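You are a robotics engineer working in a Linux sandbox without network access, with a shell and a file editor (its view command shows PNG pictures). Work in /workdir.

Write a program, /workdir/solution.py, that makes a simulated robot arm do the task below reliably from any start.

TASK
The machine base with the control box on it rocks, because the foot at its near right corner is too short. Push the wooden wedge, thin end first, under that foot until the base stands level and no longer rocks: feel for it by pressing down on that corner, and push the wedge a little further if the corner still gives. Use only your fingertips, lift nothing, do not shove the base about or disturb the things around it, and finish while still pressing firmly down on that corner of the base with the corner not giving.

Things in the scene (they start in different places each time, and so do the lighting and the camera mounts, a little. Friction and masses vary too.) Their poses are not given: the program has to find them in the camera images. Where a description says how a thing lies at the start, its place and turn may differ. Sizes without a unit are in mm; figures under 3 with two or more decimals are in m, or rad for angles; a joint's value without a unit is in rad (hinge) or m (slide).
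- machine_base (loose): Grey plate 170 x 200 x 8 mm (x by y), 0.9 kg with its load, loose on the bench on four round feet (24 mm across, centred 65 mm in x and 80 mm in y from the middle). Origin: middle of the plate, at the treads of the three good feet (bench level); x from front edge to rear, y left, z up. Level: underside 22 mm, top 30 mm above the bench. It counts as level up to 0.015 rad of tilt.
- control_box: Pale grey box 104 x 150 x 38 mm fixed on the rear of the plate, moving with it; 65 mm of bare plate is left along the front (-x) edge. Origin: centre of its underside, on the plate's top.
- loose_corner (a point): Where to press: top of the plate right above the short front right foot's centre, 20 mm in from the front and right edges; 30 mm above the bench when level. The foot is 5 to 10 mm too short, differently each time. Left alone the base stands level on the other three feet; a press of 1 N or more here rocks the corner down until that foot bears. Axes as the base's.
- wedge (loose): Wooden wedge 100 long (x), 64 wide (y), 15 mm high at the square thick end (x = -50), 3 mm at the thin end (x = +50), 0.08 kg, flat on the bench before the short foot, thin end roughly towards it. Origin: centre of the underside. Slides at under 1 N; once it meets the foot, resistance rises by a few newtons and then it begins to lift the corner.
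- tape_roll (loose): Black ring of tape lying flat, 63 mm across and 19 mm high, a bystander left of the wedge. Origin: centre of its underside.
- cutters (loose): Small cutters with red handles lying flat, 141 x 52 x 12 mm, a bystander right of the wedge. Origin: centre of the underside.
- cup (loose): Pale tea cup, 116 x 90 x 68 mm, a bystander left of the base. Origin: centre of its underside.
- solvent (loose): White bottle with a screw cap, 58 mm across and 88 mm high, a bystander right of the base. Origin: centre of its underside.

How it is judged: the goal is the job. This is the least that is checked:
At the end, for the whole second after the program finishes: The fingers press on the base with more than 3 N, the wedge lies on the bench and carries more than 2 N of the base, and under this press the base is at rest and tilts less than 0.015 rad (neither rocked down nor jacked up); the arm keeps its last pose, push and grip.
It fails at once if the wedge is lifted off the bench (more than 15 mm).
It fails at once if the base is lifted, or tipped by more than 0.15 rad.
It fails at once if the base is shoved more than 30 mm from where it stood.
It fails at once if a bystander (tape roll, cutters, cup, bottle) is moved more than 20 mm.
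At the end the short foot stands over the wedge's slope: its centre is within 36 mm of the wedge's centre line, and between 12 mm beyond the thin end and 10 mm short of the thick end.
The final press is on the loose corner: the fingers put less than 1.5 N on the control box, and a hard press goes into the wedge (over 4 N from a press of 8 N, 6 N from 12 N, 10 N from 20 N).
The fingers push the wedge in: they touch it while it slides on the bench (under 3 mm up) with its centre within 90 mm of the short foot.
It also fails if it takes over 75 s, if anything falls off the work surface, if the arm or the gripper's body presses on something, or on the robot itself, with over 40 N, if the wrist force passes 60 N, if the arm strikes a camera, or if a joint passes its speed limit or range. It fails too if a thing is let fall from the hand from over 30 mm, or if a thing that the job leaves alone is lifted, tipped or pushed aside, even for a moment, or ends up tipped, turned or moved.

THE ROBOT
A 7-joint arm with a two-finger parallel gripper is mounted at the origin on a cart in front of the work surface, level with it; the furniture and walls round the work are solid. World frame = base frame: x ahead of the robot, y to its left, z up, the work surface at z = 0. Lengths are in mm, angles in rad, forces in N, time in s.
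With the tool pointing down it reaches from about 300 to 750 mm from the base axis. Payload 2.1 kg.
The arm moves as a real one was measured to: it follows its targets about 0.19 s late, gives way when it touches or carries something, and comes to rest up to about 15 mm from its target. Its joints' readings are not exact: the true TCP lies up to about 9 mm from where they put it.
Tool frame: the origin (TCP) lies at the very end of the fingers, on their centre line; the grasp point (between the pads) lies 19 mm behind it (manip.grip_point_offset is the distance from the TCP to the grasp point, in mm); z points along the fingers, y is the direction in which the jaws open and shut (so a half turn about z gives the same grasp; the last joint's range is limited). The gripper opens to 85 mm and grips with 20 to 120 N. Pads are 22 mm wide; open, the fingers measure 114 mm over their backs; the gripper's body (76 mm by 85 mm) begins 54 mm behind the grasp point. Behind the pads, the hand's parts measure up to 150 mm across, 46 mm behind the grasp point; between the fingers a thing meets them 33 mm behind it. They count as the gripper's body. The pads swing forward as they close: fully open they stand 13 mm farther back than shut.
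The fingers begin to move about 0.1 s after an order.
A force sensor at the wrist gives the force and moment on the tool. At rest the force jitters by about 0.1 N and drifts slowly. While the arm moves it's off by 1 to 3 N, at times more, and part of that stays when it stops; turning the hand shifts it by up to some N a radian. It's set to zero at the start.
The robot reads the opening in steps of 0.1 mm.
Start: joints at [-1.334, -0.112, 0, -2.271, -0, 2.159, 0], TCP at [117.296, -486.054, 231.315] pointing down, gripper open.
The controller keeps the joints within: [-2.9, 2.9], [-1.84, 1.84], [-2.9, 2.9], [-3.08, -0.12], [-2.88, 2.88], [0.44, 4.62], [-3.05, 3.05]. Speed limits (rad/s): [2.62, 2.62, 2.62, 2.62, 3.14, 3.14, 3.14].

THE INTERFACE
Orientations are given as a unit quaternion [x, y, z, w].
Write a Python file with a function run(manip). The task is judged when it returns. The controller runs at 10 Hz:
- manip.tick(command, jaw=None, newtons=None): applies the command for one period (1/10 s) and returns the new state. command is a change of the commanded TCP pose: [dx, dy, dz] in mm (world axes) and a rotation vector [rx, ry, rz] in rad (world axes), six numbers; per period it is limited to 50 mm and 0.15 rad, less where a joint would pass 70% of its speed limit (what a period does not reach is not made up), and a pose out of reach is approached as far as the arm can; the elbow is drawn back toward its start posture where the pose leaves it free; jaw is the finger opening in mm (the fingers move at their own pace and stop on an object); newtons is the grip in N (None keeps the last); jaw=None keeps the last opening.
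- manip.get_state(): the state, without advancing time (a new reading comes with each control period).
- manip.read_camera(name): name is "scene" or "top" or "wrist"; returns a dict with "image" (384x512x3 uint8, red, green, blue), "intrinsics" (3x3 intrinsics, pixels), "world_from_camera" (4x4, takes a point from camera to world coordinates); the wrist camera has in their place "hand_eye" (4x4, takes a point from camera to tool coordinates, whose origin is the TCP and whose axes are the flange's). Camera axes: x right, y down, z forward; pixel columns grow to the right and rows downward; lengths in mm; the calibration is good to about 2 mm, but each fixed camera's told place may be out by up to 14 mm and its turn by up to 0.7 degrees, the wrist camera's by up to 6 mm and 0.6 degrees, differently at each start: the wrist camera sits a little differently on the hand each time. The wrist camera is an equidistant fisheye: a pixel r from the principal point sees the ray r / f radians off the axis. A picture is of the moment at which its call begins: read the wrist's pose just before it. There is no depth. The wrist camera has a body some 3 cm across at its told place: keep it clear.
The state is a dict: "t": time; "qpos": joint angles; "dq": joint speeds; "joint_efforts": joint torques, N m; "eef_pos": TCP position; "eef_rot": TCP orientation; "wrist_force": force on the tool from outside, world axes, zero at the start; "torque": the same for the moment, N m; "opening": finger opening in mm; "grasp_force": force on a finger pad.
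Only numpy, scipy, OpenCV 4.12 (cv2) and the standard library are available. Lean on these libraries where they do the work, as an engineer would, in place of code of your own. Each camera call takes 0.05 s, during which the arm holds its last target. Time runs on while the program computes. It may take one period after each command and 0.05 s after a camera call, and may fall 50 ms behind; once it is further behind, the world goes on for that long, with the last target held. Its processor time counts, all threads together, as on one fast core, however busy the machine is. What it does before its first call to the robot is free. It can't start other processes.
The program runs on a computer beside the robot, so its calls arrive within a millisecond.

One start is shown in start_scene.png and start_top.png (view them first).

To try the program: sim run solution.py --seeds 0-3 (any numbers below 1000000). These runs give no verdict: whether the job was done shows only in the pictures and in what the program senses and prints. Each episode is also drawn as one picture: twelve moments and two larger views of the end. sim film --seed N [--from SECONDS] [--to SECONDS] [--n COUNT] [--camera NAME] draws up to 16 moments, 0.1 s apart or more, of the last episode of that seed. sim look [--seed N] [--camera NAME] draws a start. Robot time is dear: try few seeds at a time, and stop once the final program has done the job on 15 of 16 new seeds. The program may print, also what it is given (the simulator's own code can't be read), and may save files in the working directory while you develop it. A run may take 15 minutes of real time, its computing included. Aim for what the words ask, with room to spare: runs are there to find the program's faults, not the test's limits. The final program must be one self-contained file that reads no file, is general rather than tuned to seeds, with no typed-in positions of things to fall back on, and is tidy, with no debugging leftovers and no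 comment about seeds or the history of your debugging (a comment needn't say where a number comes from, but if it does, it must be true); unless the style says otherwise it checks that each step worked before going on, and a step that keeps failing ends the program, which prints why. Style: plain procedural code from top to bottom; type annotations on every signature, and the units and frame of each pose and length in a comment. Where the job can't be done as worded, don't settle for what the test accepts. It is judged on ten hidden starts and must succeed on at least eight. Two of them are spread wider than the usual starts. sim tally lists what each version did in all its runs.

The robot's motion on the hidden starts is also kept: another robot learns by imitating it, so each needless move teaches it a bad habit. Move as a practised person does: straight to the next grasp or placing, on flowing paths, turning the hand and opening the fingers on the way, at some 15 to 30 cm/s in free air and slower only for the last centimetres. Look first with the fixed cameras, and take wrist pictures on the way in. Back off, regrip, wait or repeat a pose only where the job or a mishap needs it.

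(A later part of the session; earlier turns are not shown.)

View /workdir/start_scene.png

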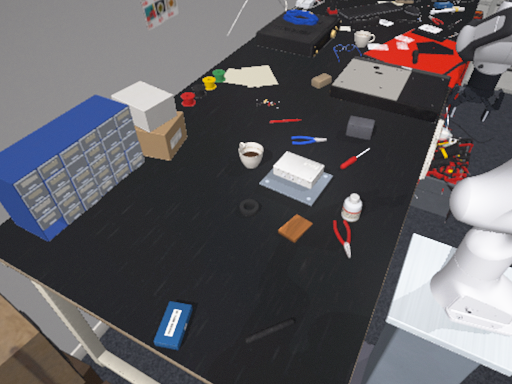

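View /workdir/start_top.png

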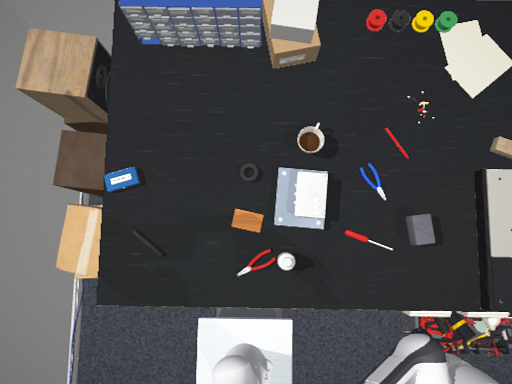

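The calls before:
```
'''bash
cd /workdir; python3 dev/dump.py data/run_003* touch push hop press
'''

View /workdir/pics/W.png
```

```text
[ 473.3 -149.4   -2.3] [530.4  34.6  -2.5]
4.23 touch [-183.0   18.5   12.6] z12.60 e [ 3.9 -2.6  0.2] tr [-1.4  1.2  1.1] F [ 0.2 -0.2 -0.0] -0.04 M [ 0.2 -0.1] r [-0.2 -0.4  0.2]
4.33 touch [-183.7   19.7    9.6] z9.59 e [ 3.1 -1.4  0.4] tr [-1.7  1.4  1.2] F [-0.2  0.4 -0.2] -0.18 M [0.2 0.0] r [-0.0 -0.5  0.3]
4.43 touch [-184.3   21.0    7.3] z7.27 e [ 2.5 -0.2  0.6] tr [-1.9  1.5  1.2] F [0.1 0.1 0.2] 0.19 M [0.1 0.0] r [ 0.2 -0.6  0.3]
4.53 touch [-184.7   22.0    5.1] z5.06 e [2.1 0.8 0.9] tr [-2.1  1.5  1.2] F [ 0.3 -0.4  0.4] 0.43 M [0.2 0.0] r [ 0.4 -0.7  0.4]
4.63 touch [-185.0   22.7    2.7] z2.69 e [1.8 1.5 1.0] tr [-2.3  1.4  1.2] F [0.2 0.0 0.6] 0.56 M [ 0.2 -0.0] r [ 0.5 -0.8  0.5]
4.73 touch [-185.4   23.0    0.2] z0.17 e [1.4 1.8 1.0] tr [-2.4  1.3  1.1] F [0.1 0.5 0.9] 0.87 M [ 0.2 -0.0] r [ 0.6 -0.8  0.4]
4.83 touch [-186.3   23.6    0.0] z0.00 e [0.5 2.4 3.3] tr [-2.5  1.2  1.1] F [ 3.9 -3.8 12.0] 11.95 M [-4.2 -3.9] r [ 0.7 -0.8  0.2]
4.93 push_ [-186.3   23.6    0.1] z0.09 e [0.5 2.4 5.9] tr [-2.6  1.0  1.1] F [ 4.3 -2.7  7.5] 7.51 M [-2.8 -4.2] r [ 0.8 -0.9  0.1]
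5.03 push_ [-186.8   23.2    0.7] z0.72 e [-0.5  2.1  5.0] tr [-2.6  0.8  1.1] F [ 0.1 -0.2 -0.8] -0.79 M [0.2 0.0] r [ 0.5 -0.7 -0.3]
5.13 push_ [-186.8   22.7    2.8] z2.77 e [-3.0  1.9 -3.2] tr [-2.6  0.6  1.0] F [ 0.1  0.2 -0.1] -0.07 M [0.2 0.1] r [ 0.2 -0.3 -0.2]
5.23 push_ [-183.5   22.3    4.4] z4.41 e [-4.1  2.0 -1.6] tr [-2.5  0.5  1.3] F [-0.3  0.1 -0.1] -0.12 M [0.2 0.0] r [ 0.0 -0.3 -0.4]
5.33 push_ [-177.4   21.7    5.2] z5.24 e [-4.5  2.1 -0.8] tr [-2.2  0.3  1.4] F [-0.2 -0.0 -0.3] -0.32 M [0.2 0.0] r [-0.1 -0.3 -1.2]
5.43 push_ [-169.9   21.2    5.6] z5.57 e [-4.9  2.6 -0.4] tr [-2.0  0.2  1.5] F [-0.4 -0.4  0.1] 0.12 M [0.3 0.3] r [-0.1 -0.4 -1.9]
5.53 push_ [-161.4   20.9    5.4] z5.41 e [-4.4  3.1 -0.6] tr [-1.8 -0.0  1.5] F [ 0.2 -0.7  0.4] 0.36 M [0.2 0.3] r [ 0.1 -0.5 -2.1]
5.63 push_ [-152.6   20.4    5.3] z5.30 e [-3.6  3.5 -0.7] tr [-1.6 -0.2  1.6] F [-0.2 -0.2  0.4] 0.41 M [0.1 0.3] r [ 0.2 -0.6 -1.5]
5.73 push_ [-144.1   19.4    5.2] z5.23 e [-3.0  3.5 -0.8] tr [-1.5 -0.5  1.6] F [0.0 0.8 0.5] 0.47 M [0.2 0.2] r [ 0.3 -0.7 -0.6]
5.83 push_ [-136.0   18.0    5.3] z5.26 e [-2.7  2.9 -0.7] tr [-1.4 -0.8  1.7] F [-0.3 -0.0  0.1] 0.14 M [0.2 0.2] r [ 0.2 -0.7 -0.1]
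5.93 push_ [-128.5   16.4    5.3] z5.26 e [-2.5  2.1 -0.7] tr [-1.3 -1.0  1.7] F [ 1.1  0.2 -0.7] -0.68 M [0.2 0.1] r [ 0.1 -0.6  0.1]
6.03 push_ [-122.4   14.9    5.4] z5.37 e [-2.0  1.3 -0.6] tr [-1.3 -1.1  1.8] F [ 0.2 -0.5  0.4] 0.41 M [0.2 0.1] r [ 0.0 -0.6  0.1]
6.13 push_ [-118.1   13.8    5.7] z5.73 e [-1.4  0.6 -0.3] tr [-1.2 -1.2  1.8] F [ 0.3  0.1 -0.1] -0.15 M [0.3 0.1] r [ 0.0 -0.6  0.1]
6.23 push_ [-115.0   13.0    6.1] z6.15 e [-0.8  0.1  0.1] tr [-1.1 -1.3  1.9] F [ 0.0  0.2 -0.1] -0.10 M [0.2 0.2] r [-0.0 -0.5  0.1]
6.33 push_ [-112.5   12.5    6.4] z6.45 e [-0.8 -0.1  0.4] tr [-1.1 -1.3  1.8] F [-0.2  0.2 -0.3] -0.32 M [0.2 0.2] r [-0.1 -0.5  0.1]
6.43 push_ [-110.0   12.2    6.5] z6.51 e [-0.8 -0.1  0.5] tr [-1.1 -1.3  1.8] F [-0.2  0.2 -0.2] -0.23 M [0.3 0.2] r [-0.1 -0.4  0.1]
6.53 push_ [-107.7   12.1    6.5] z6.50 e [-0.9 -0.0  0.5] tr [-1.1 -1.2  1.8] F [-0.2  0.7  0.0] 0.04 M [0.2 0.3] r [-0.1 -0.4  0.0]
6.63 push_ [-105.3   11.9    6.5] z6.48 e [-1.0  0.1  0.5] tr [-1.1 -1.2  1.7] F [ 0.3 -0.1  0.0] 0.03 M [0.3 0.3] r [-0.2 -0.3 -0.1]
6.73 push_ [-102.8   11.7    6.5] z6.47 e [-1.0  0.2  0.5] tr [-1.0 -1.2  1.7] F [-0.6  0.4 -0.2] -0.24 M [0.3 0.3] r [-0.2 -0.3 -0.1]
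6.83 push_ [-100.3   11.4    6.5] z6.46 e [-1.1  0.2  0.5] tr [-1.0 -1.3  1.7] F [-0.4  0.4  0.3] 0.32 M [0.3 0.2] r [-0.3 -0.2 -0.1]
6.93 push_ [-97.9  11.0   6.5] z6.46 e [-1.1  0.0  0.5] tr [-1.0 -1.3  1.6] F [-0.2  0.2  0.5] 0.47 M [0.2 0.1] r [-0.3 -0.2 -0.2]
7.03 hop_t [-95.5  10.6   6.5] z6.47 e [-1.2 -0.1  0.5] tr [-1.0 -1.3  1.6] F [ 0.2 -0.2 -0.1] -0.08 M [ 0.2 -0.0] r [-0.3 -0.1 -0.3]
7.13 hop_t [-95.1  10.7   7.2] z7.23 e [-1.0  0.1  0.5] tr [-1.2 -1.2  1.5] F [ 0.3  0.4 -0.1] -0.14 M [ 0.3 -0.2] r [-0.3 -0.1 -0.3]
7.23 hop_t [-96.8   9.9   9.8] z9.79 e [ 2.9 -1.3 -0.9] tr [-1.4 -1.2  1.4] F [ 0.4 -0.1 -0.2] -0.21 M [0.3 0.0] r [-0.4 -0.1 -0.3]
7.33 hop_t [-98.6   9.1  15.5] z15.49 e [ 2.2 -2.3 -3.4] tr [-1.4 -1.2  1.4] F [-0.1 -0.7 -0.8] -0.82 M [ 0.2 -0.0] r [-0.4 -0.1 -0.3]
7.43 hop_t [-98.6   9.6  24.3] z24.28 e [-0.6 -1.5 -4.5] tr [-1.4 -1.2  1.4] F [-0.1  0.2  0.1] 0.08 M [0.2 0.1] r [-0.5 -0.1 -0.3]
7.53 hop_t [-94.3  11.4  35.0] z34.96 e [-4.2  1.1 -3.9] tr [-1.4 -1.2  1.4] F [-0.7  0.6  0.2] 0.23 M [0.3 0.3] r [-0.4 -0.2 -0.3]
7.63 hop_t [-84.2  12.6  45.3] z45.31 e [-7.3  3.4 -3.0] tr [-1.4 -1.2  1.4] F [-0.7  0.5  0.3] 0.34 M [0.2 0.2] r [-0.3 -0.2 -0.2]
7.73 hop_t [-69.3  13.3  53.5] z53.49 e [-8.7  5.6 -1.8] tr [-1.4 -1.2  1.4] F [-0.1 -0.0 -0.1] -0.06 M [0.3 0.2] r [-0.1 -0.1 -0.3]
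7.83 hop_t [-50.3  11.9  58.4] z58.38 e [-6.5  5.8 -0.9] tr [-1.4 -1.2  1.4] F [1.9 0.8 0.3] 0.34 M [0.3 0.0] r [-0.2 -0.2 -0.3]
7.93 hop_t [-31.3   9.5  60.2] z60.23 e [-3.2  4.8  0.1] tr [-1.4 -1.2  1.4] F [ 1.4 -0.1  0.3] 0.35 M [ 0.3 -0.1] r [-0.3 -0.4 -0.4]
8.03 hop_t [-15.9   6.8  59.2] z59.17 e [-0.8  3.3  1.4] tr [-1.4 -1.5  1.5] F [ 0.9 -0.5  0.9] 0.85 M [ 0.2 -0.3] r [-0.3 -0.4 -0.4]
8.13 hop_t [-5.9  4.3 54.5] z54.50 e [-0.1  1.6  1.7] tr [-1.5 -1.8  1.4] F [0.7 0.1 0.4] 0.44 M [ 0.2 -0.3] r [-0.3 -0.4 -0.4]
8.23 hop_t [-0.5  1.7 48.3] z48.28 e [ 0.0 -0.6  1.9] tr [-1.7 -1.9  1.4] F [ 0.8 -0.1  0.1] 0.11 M [ 0.2 -0.2] r [-0.3 -0.4 -0.3]
8.33 hop_t [ 1.5 -0.2 42.6] z42.59 e [-0.0 -2.3  1.8] tr [-1.7 -1.9  1.4] F [ 0.3 -0.1 -0.0] -0.03 M [ 0.2 -0.1] r [-0.3 -0.3 -0.3]
8.43 press [ 1.9 -0.8 38.3] z38.31 e [-0.0 -2.8  1.0] tr [-1.7 -1.7  1.3] F [ 0.1  0.6 -0.3] -0.27 M [0.2 0.0] r [-0.3 -0.3 -0.3]
8.53 press [ 2.2 -0.7 35.7] z35.68 e [ 0.2 -2.7 -0.1] tr [-1.7 -1.4  1.3] F [-0.2  0.3 -0.1] -0.05 M [0.2 0.0] r [-0.3 -0.3 -0.3]
8.63 press [ 2.6 -0.5 34.3] z34.33 e [ 0.6 -2.5 -0.8] tr [-1.7 -1.2  1.3] F [ 0.3  0.3 -0.2] -0.21 M [0.2 0.0] r [-0.3 -0.3 -0.3]
8.73 press [ 2.9 -0.2 33.8] z33.84 e [ 0.9 -2.2 -0.6] tr [-1.8 -1.0  1.4] F [ 0.2  0.3 -0.3] -0.32 M [0.3 0.0] r [-0.3 -0.3 -0.4]
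8.83 press [ 3.0  0.0 33.7] z33.72 e [ 1.0 -2.0 -0.0] tr [-1.8 -0.9  1.5] F [0.4 0.2 0.1] 0.13 M [ 0.2 -0.1] r [-0.3 -0.3 -0.4]
8.93 press [ 3.0  0.2 33.6] z33.57 e [ 1.0 -1.8  0.5] tr [-1.9 -0.7  1.5] F [0.1 0.2 0.0] 0.02 M [0.2 0.1] r [-0.2 -0.3 -0.4]
9.03 press [ 3.0  0.3 33.1] z33.15 e [ 1.0 -1.7  0.8] tr [-2.0 -0.5  1.4] F [ 0.2  0.0 -0.0] -0.03 M [0.2 0.0] r [-0.2 -0.3 -0.4]
9.13 press [ 3.0  0.3 32.4] z32.44 e [ 1.0 -1.7  0.8] tr [-2.1 -0.4  1.4] F [ 0.3  0.3 -0.1] -0.14 M [ 0.2 -0.0] r [-0.2 -0.3 -0.4]
9.23 press [ 3.2  0.3 31.5] z31.54 e [ 1.2 -1.7  0.6] tr [-2.2 -0.3  1.3] F [ 0.1  0.1 -0.1] -0.14 M [0.2 0.0] r [-0.2 -0.3 -0.5]
9.33 press [ 3.3  0.3 30.6] z30.58 e [ 1.3 -1.7  0.4] tr [-2.3 -0.1  1.3] F [0.2 0.2 0.1] 0.06 M [ 0.2 -0.0] r [-0.2 -0.3 -0.5]
9.43 press [ 3.3  0.3 29.9] z29.93 e [ 1.3 -1.7  0.4] tr [-2.4  0.0  1.3] F [-0.3 -0.7  1.8] 1.79 M [-0.5  0.2] r [-0.2 -0.2 -0.5]
9.53 press [ 3.2  0.3 29.8] z29.83 e [ 1.2 -1.7  1.0] tr [-2.5  0.1  1.3] F [ 0.4 -0.6  1.7] 1.75 M [-0.5 -0.0] r [-0.2 -0.2 -0.5]
9.63 press [ 3.2  0.3 29.8] z29.82 e [ 1.2 -1.7  1.7] tr [-2.6  0.3  1.2] F [ 0.4 -0.8  1.9] 1.87 M [-0.7 -0.1] r [-0.2 -0.2 -0.5]
9.73 press [ 3.2  0.2 29.6] z29.56 e [ 1.2 -1.8  2.1] tr [-2.7  0.4  1.1] F [ 0.4 -0.8  2.0] 2.00 M [-0.8 -0.0] r [-0.2 -0.2 -0.5]
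9.83 press [ 3.0  0.1 29.0] z28.99 e [ 1.0 -1.9  2.3] tr [-2.8  0.6  0.9] F [ 0.2 -1.0  2.2] 2.15 M [-0.9 -0.1] r [-0.2 -0.2 -0.4]
9.93 press [ 2.8 -0.1 28.2] z28.22 e [ 0.8 -2.1  2.2] tr [-2.8  0.7  0.8] F [ 0.3 -1.1  2.1] 2.05 M [-1.0  0.1] r [-0.2 -0.2 -0.4]
10.03 press [ 2.7 -0.1 27.8] z27.85 e [ 0.7 -2.1  2.5] tr [-2.9  0.9  0.6] F [ 0.8 -2.3  5.6] 5.58 M [-2.2 -0.7] r [-0.2 -0.2 -0.4]
10.13 press [ 2.7 -0.1 27.8] z27.83 e [ 0.7 -2.1  3.2] tr [-2.9  0.9  0.6] F [ 0.8 -2.2  5.3] 5.34 M [-2.1 -0.6] r [-0.2 -0.2 -0.4]
10.23 press [ 2.7 -0.1 27.8] z27.82 e [ 0.7 -2.1  3.7] tr [-2.9  0.9  0.6] F [ 0.9 -2.2  5.5] 5.50 M [-2.0 -0.7] r [-0.2 -0.2 -0.4]
10.33 press [ 2.7 -0.1 27.8] z27.77 e [ 0.7 -2.1  3.7] tr [-2.9  0.9  0.6] F [ 0.6 -1.9  6.7] 6.69 M [-1.8 -0.5] r [-0.2 -0.3 -0.4]
10.43 press [ 2.8 -0.2 27.6] z27.64 e [ 0.8 -2.2  3.5] tr [-2.9  0.9  0.6] F [ 0.5 -1.7  7.9] 7.87 M [-1.6 -0.4] r [-0.2 -0.3 -0.4]
10.53 press [ 2.7 -0.2 27.6] z27.60 e [ 0.7 -2.2  3.5] tr [-2.9  0.9  0.6] F [ 0.5 -1.6  8.5] 8.47 M [-1.5 -0.4] r [-0.2 -0.3 -0.4]
10.63 press [ 2.8 -0.3 27.6] z27.58 e [ 0.8 -2.3  3.5] tr [-2.9  0.9  0.6] F [ 0.5 -1.6  8.8] 8.78 M [-1.5 -0.4] r [-0.2 -0.3 -0.4]
10.73 press [ 2.8 -0.2 27.6] z27.60 e [ 0.8 -2.2  3.5] tr [-2.9  0.9  0.6] F [ 0.4 -1.6  9.4] 9.35 M [-1.5 -0.4] r [-0.2 -0.3 -0.4]
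10.83 press [ 2.8 -0.3 27.6] z27.56 e [ 0.8 -2.3  3.5] tr [-2.9  0.9  0.6] F [ 0.5 -1.6  9.6] 9.62 M [-1.5 -0.4] r [-0.2 -0.3 -0.4]
10.93 press [ 2.8 -0.2 27.6] z27.56 e [ 0.8 -2.2  3.5] tr [-2.9  0.9  0.6] F [ 0.5 -1.6  9.6] 9.63 M [-1.5 -0.3] r [-0.2 -0.3 -0.4]
11.03 press [ 2.8 -0.2 27.5] z27.54 e [ 0.8 -2.2  3.4] tr [-2.9  0.9  0.6] F [ 0.5 -1.5  9.7] 9.68 M [-1.5 -0.3] r [-0.2 -0.3 -0.4]
11.13 press [ 2.8 -0.2 27.6] z27.55 e [ 0.8 -2.2  3.5] tr [-2.9  0.9  0.6] F [ 0.5 -1.5  9.7] 9.72 M [-1.5 -0.4] r [-0.2 -0.3 -0.4]
11.23 press [ 2.8 -0.3 27.5] z27.54 e [ 0.8 -2.3  3.4] tr [-2.9  0.9  0.6] F [ 0.5 -1.6  9.8] 9.79 M [-1.5 -0.3] r [-0.2 -0.3 -0.4]
11.33 hop_t [ 2.7 -0.2 27.6] z27.59 e [ 0.7 -2.2  3.5] tr [-3.0  1.1  0.6] F [ 0.7 -1.9  9.4] 9.40 M [-1.7 -0.5] r [-0.2 -0.3 -0.3]
11.43 hop_t [ 2.7 -0.0 28.5] z28.45 e [ 0.8 -2.1  2.8] tr [-3.0  1.2  0.6] F [ 1.1 -0.4  1.3] 1.27 M [-0.0 -1.3] r [-0.2 -0.3 -0.3]
11.53 hop_t [ 2.2  1.1 31.6] z31.56 e [ 1.3 -1.0 -0.7] tr [-3.0  1.2  0.6] F [ 0.9  0.1 -0.6] -0.56 M [ 0.2 -0.2] r [-0.3 -0.4 -0.4]
11.63 hop_t [-3.1  3.5 37.2] z37.22 e [ 0.5  1.0 -2.0] tr [-3.0  1.2  0.6] F [ 0.8 -0.1 -0.7] -0.71 M [ 0.2 -0.2] r [-0.2 -0.4 -0.1]
11.73 hop_t [-13.5   5.6  43.9] z43.91 e [ 0.1  2.2 -2.0] tr [-3.0  1.2  0.6] F [ 0.2 -0.3  0.5] 0.47 M [ 0.3 -0.2] r [-0.1 -0.3  0.0]
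11.83 hop_t [-28.1   6.5  50.4] z50.37 e [ 0.8  1.7 -0.4] tr [-3.0  1.2  0.6] F [1.1 0.8 0.7] 0.71 M [ 0.3 -0.1] r [-0.0 -0.2  0.1]
11.93 hop_t [-45.3   6.5  55.0] z55.04 e [1.2 0.1 2.6] tr [-3.0  1.2  0.6] F [0.1 0.3 1.5] 1.53 M [ 0.2 -0.0] r [ 0.1 -0.1  0.1]
12.03 hop_t [-63.2   6.4  56.3] z56.26 e [ 1.0 -1.6  5.3] tr [-3.0  1.2  0.6] F [ 0.2 -0.1  0.5] 0.54 M [0.1 0.0] r [0.1 0.1 0.2]
12.13 hop_t [-79.8   7.3  53.3] z53.34 e [ 0.7 -2.2  7.0] tr [-3.0  1.2  0.6] F [-0.8  0.3 -0.2] -0.25 M [0.2 0.1] r [0.3 0.2 0.2]
12.23 hop_t [-92.8   7.9  46.3] z46.32 e [ 1.0 -2.8  6.9] tr [-3.0  1.2  0.6] F [-0.6  1.5  0.6] 0.62 M [0.2 0.1] r [0.2 0.1 0.1]
12.33 hop_t [-102.3    8.8   36.7] z36.74 e [ 0.7 -2.7  5.8] tr [-2.9  1.4  0.2] F [-0.7  0.4  0.5] 0.53 M [0.2 0.1] r [ 0.0 -0.1  0.1]
12.43 hop_t [-108.5    9.9   26.1] z26.14 e [-0.2 -2.2  3.8] tr [-2.8  1.6 -0.1] F [-0.5 -0.0  0.0] 0.01 M [0.2 0.1] r [-0.1 -0.1  0.1]
12.53 hop_t [-111.9   10.7   16.4] z16.40 e [-1.1 -1.5  1.4] tr [-2.8  1.8 -0.2] F [ 0.0  0.4 -0.9] -0.94 M [0.2 0.1] r [-0.2 -0.2  0.0]
12.63 hop_t [-113.4   11.5    9.0] z8.95 e [-1.7 -0.9 -0.9] tr [-2.6  1.9 -0.2] F [ 0.6  0.3 -0.0] -0.02 M [0.2 0.1] r [-0.4 -0.2  0.0]
12.73 hop_t [-113.9   12.0    4.7] z4.71 e [-2.1 -0.3 -2.3] tr [-2.5  2.0 -0.1] F [-0.1  0.5 -0.2] -0.21 M [0.2 0.1] r [-0.4 -0.2 -0.0]
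12.83 hop_t [-114.2   12.6    3.6] z3.55 e [-2.4  0.2 -2.8] tr [-2.3  2.0  0.1] F [ 0.0 -0.1 -0.0] -0.02 M [0.3 0.0] r [-0.5 -0.2 -0.0]
12.93 hop_t [-114.5   13.2    3.9] z3.93 e [-2.6  0.9 -2.3] tr [-2.2  2.0  0.4] F [0.4 0.0 0.3] 0.25 M [0.2 0.0] r [-0.4 -0.2 -0.0]
13.03 hop_t [-114.7   13.8    4.2] z4.21 e [-2.8  1.4 -2.0] tr [-1.9  1.9  0.5] F [0.1 0.1 0.1] 0.06 M [ 0.3 -0.0] r [-0.3 -0.2 -0.1]
13.13 push_ [-114.5   14.0    4.2] z4.24 e [-2.7  1.6 -1.8] tr [-1.7  1.8  0.7] F [ 0.1 -0.0  0.0] 0.05 M [ 0.2 -0.0] r [-0.3 -0.2 -0.1]
13.23 push_ [-114.1   14.2    4.2] z4.20 e [-2.8  1.9 -1.8] tr [-1.5  1.7  0.8] F [-0.0  0.0  0.2] 0.16 M [ 0.2 -0.0] r [-0.3 -0.2 -0.1]
13.33 push_ [-112.5   14.3    4.0] z3.96 e [-3.3  2.2 -2.0] tr [-1.3  1.5  1.0] F [-0.2  0.1 -0.3] -0.27 M [0.3 0.1] r [-0.3 -0.3 -0.2]
13.43 push_ [-109.6   13.7    4.2] z4.22 e [-2.9  1.9 -1.8] tr [-1.1  1.4  1.2] F [ 0.1 -0.1 -0.3] -0.27 M [0.2 0.1] r [-0.3 -0.3 -0.2]
13.53 push_ [-106.3   13.1    5.0] z5.01 e [-2.0  1.6 -1.0] tr [-0.9  1.2  1.3] F [-0.1 -0.2  0.1] 0.08 M [ 0.2 -0.0] r [-0.3 -0.4 -0.1]
13.63 push_ [-102.9   12.8    5.9] z5.93 e [-1.1  1.6 -0.1] tr [-0.8  1.1  1.4] F [0.2 0.3 0.2] 0.18 M [ 0.2 -0.0] r [-0.2 -0.4 -0.1]
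13.73 push_ [-100.0   12.5    6.5] z6.49 e [-0.7  1.6  0.5] tr [-0.8  1.0  1.4] F [ 0.2  0.1 -0.1] -0.14 M [0.2 0.0] r [-0.2 -0.4 -0.1]
13.83 push_ [-97.4  12.1   6.6] z6.59 e [-0.5  1.5  0.6] tr [-0.8  0.9  1.3] F [0.3 0.4 0.1] 0.12 M [ 0.2 -0.0] r [-0.2 -0.4 -0.1]
13.93 push_ [-94.9  11.7   6.4] z6.39 e [-0.6  1.3  0.4] tr [-0.8  0.7  1.3] F [-0.1  0.2  0.0] 0.01 M [0.1 0.1] r [-0.2 -0.4 -0.1]
14.03 push_ [-92.9  11.4   6.2] z6.24 e [-1.0  1.3  0.2] tr [-0.8  0.6  1.3] F [-0.0  0.2  0.2] 0.22 M [0.3 0.3] r [-0.1 -0.4 -0.1]
14.13 push_ [-90.7  11.1   6.2] z6.23 e [-1.3  1.3  0.2] tr [-0.8  0.5  1.2] F [-0.6  0.1  0.4] 0.42 M [0.2 0.3] r [-0.1 -0.4 -0.1]
14.23 push_ [-88.3  10.9   6.2] z6.25 e [-1.4  1.3  0.2] tr [-0.7  0.4  1.2] F [-0.3 -0.1  0.0] 0.00 M [0.2 0.3] r [-0.1 -0.4 -0.1]
14.33 push_ [-85.5  10.7   6.2] z6.20 e [-1.1  1.4  0.2] tr [-0.6  0.3  1.2] F [-0.7 -0.1  0.0] 0.04 M [0.3 0.3] r [-0.1 -0.4 -0.1]
14.43 push_ [-82.7  10.4   6.2] z6.21 e [-0.8  1.4  0.2] tr [-0.6  0.2  1.2] F [0.1 0.3 0.1] 0.09 M [0.3 0.3] r [-0.1 -0.4 -0.1]
14.53 push_ [-80.0  10.2   6.2] z6.20 e [-0.6  1.4  0.2] tr [-0.6  0.1  1.2] F [ 0.2 -0.0 -0.3] -0.25 M [0.2 0.3] r [-0.1 -0.5 -0.1]
14.63 push_ [-77.5   9.8   6.2] z6.23 e [-0.6  1.3  0.2] tr [-0.6  0.0  1.2] F [-0.3 -0.2  0.4] 0.42 M [0.1 0.2] r [-0.1 -0.4 -0.1]
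14.73 push_ [-75.1   9.3   6.2] z6.17 e [-0.7  1.1  0.2] tr [-0.6 -0.1  1.1] F [-0.2  0.1  0.3] 0.29 M [0.3 0.3] r [-0.1 -0.4 -0.1]
14.83 push_ [-72.8   8.8   6.2] z6.17 e [-0.9  0.9  0.2] tr [-0.6 -0.1  1.1] F [-0.0 -0.1  0.2] 0.17 M [0.3 0.3] r [-0.1 -0.4 -0.1]
14.93 push_ [-70.9   8.5   6.2] z6.21 e [-1.4  0.8  0.2] tr [-0.6 -0.2  1.1] F [-1.2  0.0 -0.8] -0.79 M [0.5 1.5] r [-0.1 -0.3 -0.2]
15.03 hop_t [-70.3   8.4   6.3] z6.28 e [-3.2  1.0  0.3] tr [-0.6 -0.3  1.1] F [-1.8  0.6 -1.1] -1.12 M [0.9 2.3] r [-0.0 -0.1 -0.2]
15.13 hop_t [-70.3   8.4   6.6] z6.58 e [-3.4  1.1 -0.0] tr [-0.6 -0.3  1.1] F [-0.4 -0.1 -0.5] -0.48 M [0.3 0.5] r [-0.0 -0.1 -0.2]
15.23 hop_t [-70.4   8.2   8.4] z8.42 e [ 2.4  0.2 -1.7] tr [-0.6 -0.3  1.1] F [ 0.1 -0.1 -0.4] -0.37 M [0.2 0.0] r [-0.1 -0.2 -0.2]
15.33 hop_t [-70.7   7.9  13.7] z13.67 e [ 3.8 -0.2 -4.0] tr [-0.6 -0.3  1.1] F [-0.1 -0.7 -0.1] -0.08 M [ 0.2 -0.0] r [-0.2 -0.3 -0.1]
15.43 hop_t [-70.8   8.3  22.5] z22.51 e [ 2.9  0.3 -5.2] tr [-0.6 -0.3  1.1] F [ 0.1 -0.1  0.1] 0.07 M [0.3 0.1] r [-0.3 -0.4 -0.1]
15.53 hop_t [-70.0   9.2  33.6] z33.60 e [-1.1  1.5 -4.2] tr [-0.6 -0.3  1.1] F [-0.2 -0.0 -0.5] -0.50 M [0.2 0.2] r [-0.2 -0.4 -0.2]
15.63 hop_t [-64.5  10.1  44.6] z44.60 e [-4.7  3.1 -2.6] tr [-0.6 -0.3  1.1] F [-0.7 -0.0  0.5] 0.46 M [0.2 0.3] r [-0.2 -0.4 -0.2]
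15.73 hop_t [-53.2  10.7  53.5] z53.51 e [-6.2  4.8 -1.4] tr [-0.6 -0.3  1.1] F [-1.1 -0.0  1.2] 1.19 M [0.2 0.1] r [-0.1 -0.4 -0.2]
15.83 hop_t [-38.2  10.6  58.9] z58.90 e [-5.3  5.8 -0.5] tr [-0.6 -0.3  1.1] F [-0.1 -0.1  1.3] 1.26 M [ 0.3 -0.0] r [-0.0 -0.3 -0.3]
15.93 hop_t [-22.5   8.6  60.5] z60.48 e [-2.2  4.8  0.5] tr [-0.5 -0.8  1.1] F [-0.3  0.6  0.9] 0.87 M [ 0.2 -0.2] r [-0.2 -0.4 -0.4]
16.03 hop_t [-10.0   6.1  58.7] z58.68 e [0.1 3.2 1.5] tr [-0.5 -1.1  1.1] F [1.3 0.6 0.9] 0.94 M [ 0.1 -0.3] r [-0.3 -0.4 -0.4]
16.13 hop_t [-2.3  3.6 53.5] z53.51 e [0.9 1.2 1.7] tr [-0.7 -1.4  1.1] F [ 1.0 -0.5 -0.2] -0.18 M [ 0.3 -0.2] r [-0.3 -0.3 -0.4]
16.23 hop_t [ 1.3  1.1 47.3] z47.34 e [ 0.8 -1.0  1.9] tr [-0.8 -1.5  1.1] F [0.7 0.7 0.2] 0.24 M [ 0.2 -0.1] r [-0.3 -0.3 -0.3]
16.33 hop_t [ 2.4 -0.4 41.8] z41.77 e [ 0.7 -2.4  1.5] tr [-0.9 -1.4  1.0] F [-0.0  0.1  0.2] 0.17 M [ 0.2 -0.1] r [-0.3 -0.3 -0.3]
16.43 press [ 2.6 -0.6 37.7] z37.68 e [ 0.6 -2.6  0.5] tr [-1.0 -1.2  1.0] F [ 0.1  0.0 -0.2] -0.24 M [ 0.2 -0.0] r [-0.3 -0.4 -0.3]
16.53 press [ 2.7 -0.6 35.2] z35.16 e [ 0.7 -2.6 -0.7] tr [-1.0 -1.0  1.0] F [ 0.3  0.2 -0.1] -0.14 M [ 0.2 -0.0] r [-0.3 -0.4 -0.2]
16.63 press [ 2.9 -0.6 33.9] z33.95 e [ 0.9 -2.6 -1.2] tr [-1.1 -0.8  1.0] F [ 0.1 -0.3 -0.0] -0.02 M [0.3 0.0] r [-0.3 -0.4 -0.3]
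16.73 press [ 3.0 -0.3 33.6] z33.63 e [ 1.0 -2.3 -0.8] tr [-1.2 -0.6  1.1] F [0.3 0.1 0.0] 0.04 M [0.3 0.0] r [-0.3 -0.3 -0.3]
16.83 press [ 3.1 -0.1 33.6] z33.57 e [ 1.1 -2.1 -0.2] tr [-1.3 -0.4  1.2] F [0.2 0.1 0.1] 0.13 M [ 0.2 -0.1] r [-0.2 -0.3 -0.3]
16.93 press [ 3.2  0.1 33.5] z33.46 e [ 1.2 -1.9  0.4] tr [-1.3 -0.2  1.2] F [0.4 0.1 0.2] 0.24 M [ 0.3 -0.1] r [-0.2 -0.3 -0.3]
17.03 press [ 3.2  0.2 33.0] z33.02 e [ 1.2 -1.8  0.7] tr [-1.4 -0.0  1.2] F [ 0.2  0.3 -0.1] -0.13 M [ 0.3 -0.0] r [-0.2 -0.3 -0.3]
17.13 press [ 3.2  0.2 32.3] z32.29 e [ 1.2 -1.8  0.7] tr [-1.5  0.1  1.2] F [ 0.3 -0.1 -0.1] -0.13 M [ 0.2 -0.1] r [-0.2 -0.3 -0.3]
17.23 press [ 3.3  0.2 31.4] z31.36 e [ 1.3 -1.8  0.4] tr [-1.6  0.2  1.1] F [-0.0 -0.1 -0.1] -0.07 M [ 0.3 -0.0] r [-0.2 -0.3 -0.3]
17.33 press [ 3.4  0.2 30.4] z30.44 e [ 1.4 -1.8  0.2] tr [-1.7  0.4  1.1] F [ 0.1 -0.2  0.1] 0.07 M [ 0.3 -0.1] r [-0.2 -0.3 -0.3]
17.43 press [ 3.4  0.2 30.1] z30.12 e [ 1.4 -1.8  0.6] tr [-1.9  0.5  1.1] F [ 1.0 -1.6  4.2] 4.20 M [-1.4 -0.6] r [-0.2 -0.3 -0.3]
17.53 press [ 3.4  0.3 30.1] z30.14 e [ 1.4 -1.7  1.3] tr [-1.9  0.5  1.1] F [ 1.0 -1.7  3.9] 3.95 M [-1.5 -0.8] r [-0.2 -0.3 -0.3]
17.63 press [ 3.4  0.2 30.1] z30.13 e [ 1.4 -1.8  1.8] tr [-1.9  0.5  1.1] F [ 1.1 -1.7  4.5] 4.45 M [-1.5 -0.7] r [-0.2 -0.3 -0.3]
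17.73 press [ 3.5  0.2 30.0] z30.03 e [ 1.5 -1.8  1.7] tr [-1.9  0.5  1.1] F [ 0.7 -1.6  6.1] 6.12 M [-1.5 -0.4] r [-0.2 -0.3 -0.3]
17.83 press [ 3.5  0.1 29.9] z29.94 e [ 1.5 -1.9  1.6] tr [-1.9  0.5  1.1] F [ 0.4 -1.6  7.5] 7.54 M [-1.3 -0.3] r [-0.2 -0.3 -0.3]
17.93 press [ 3.5  0.1 29.9] z29.89 e [ 1.5 -1.9  1.6] tr [-1.9  0.5  1.1] F [ 0.5 -1.5  8.5] 8.53 M [-1.3 -0.3] r [-0.2 -0.3 -0.3]
18.03 press [ 3.5  0.1 29.9] z29.86 e [ 1.5 -1.9  1.6] tr [-1.9  0.5  1.1] F [ 0.5 -1.4  9.1] 9.11 M [-1.2 -0.2] r [-0.2 -0.3 -0.3]
18.13 press [ 3.5  0.1 29.8] z29.85 e [ 1.5 -1.9  1.5] tr [-1.9  0.5  1.1] F [ 0.4 -1.3  9.4] 9.40 M [-1.2 -0.2] r [-0.2 -0.3 -0.3]
18.23 press [ 3.6  0.1 29.8] z29.83 e [ 1.6 -1.9  1.5] tr [-1.9  0.5  1.1] F [ 0.4 -1.3  9.6] 9.64 M [-1.2 -0.2] r [-0.2 -0.3 -0.3]
18.33 press [ 3.5  0.1 29.8] z29.82 e [ 1.5 -1.9  1.5] tr [-1.9  0.5  1.1] F [ 0.4 -1.3  9.7] 9.72 M [-1.1 -0.2] r [-0.2 -0.3 -0.3]
18.43 press [ 3.5  0.1 29.8] z29.83 e [ 1.5 -1.9  1.5] tr [-1.9  0.5  1.1] F [ 0.4 -1.2  9.9] 9.89 M [-1.1 -0.1] r [-0.2 -0.3 -0.3]
18.53 press [ 3.5  0.1 29.8] z29.83 e [ 1.5 -1.9  1.5] tr [-1.9  0.5  1.1] F [ 0.4 -1.2  9.8] 9.84 M [-1.1 -0.2] r [-0.2 -0.3 -0.3]
18.63 press [ 3.5  0.1 29.8] z29.82 e [ 1.5 -1.9  1.5] tr [-1.9  0.5  1.1] F [ 0.3 -1.2  9.9] 9.92 M [-1.0 -0.3] r [-0.2 -0.3 -0.3]
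```

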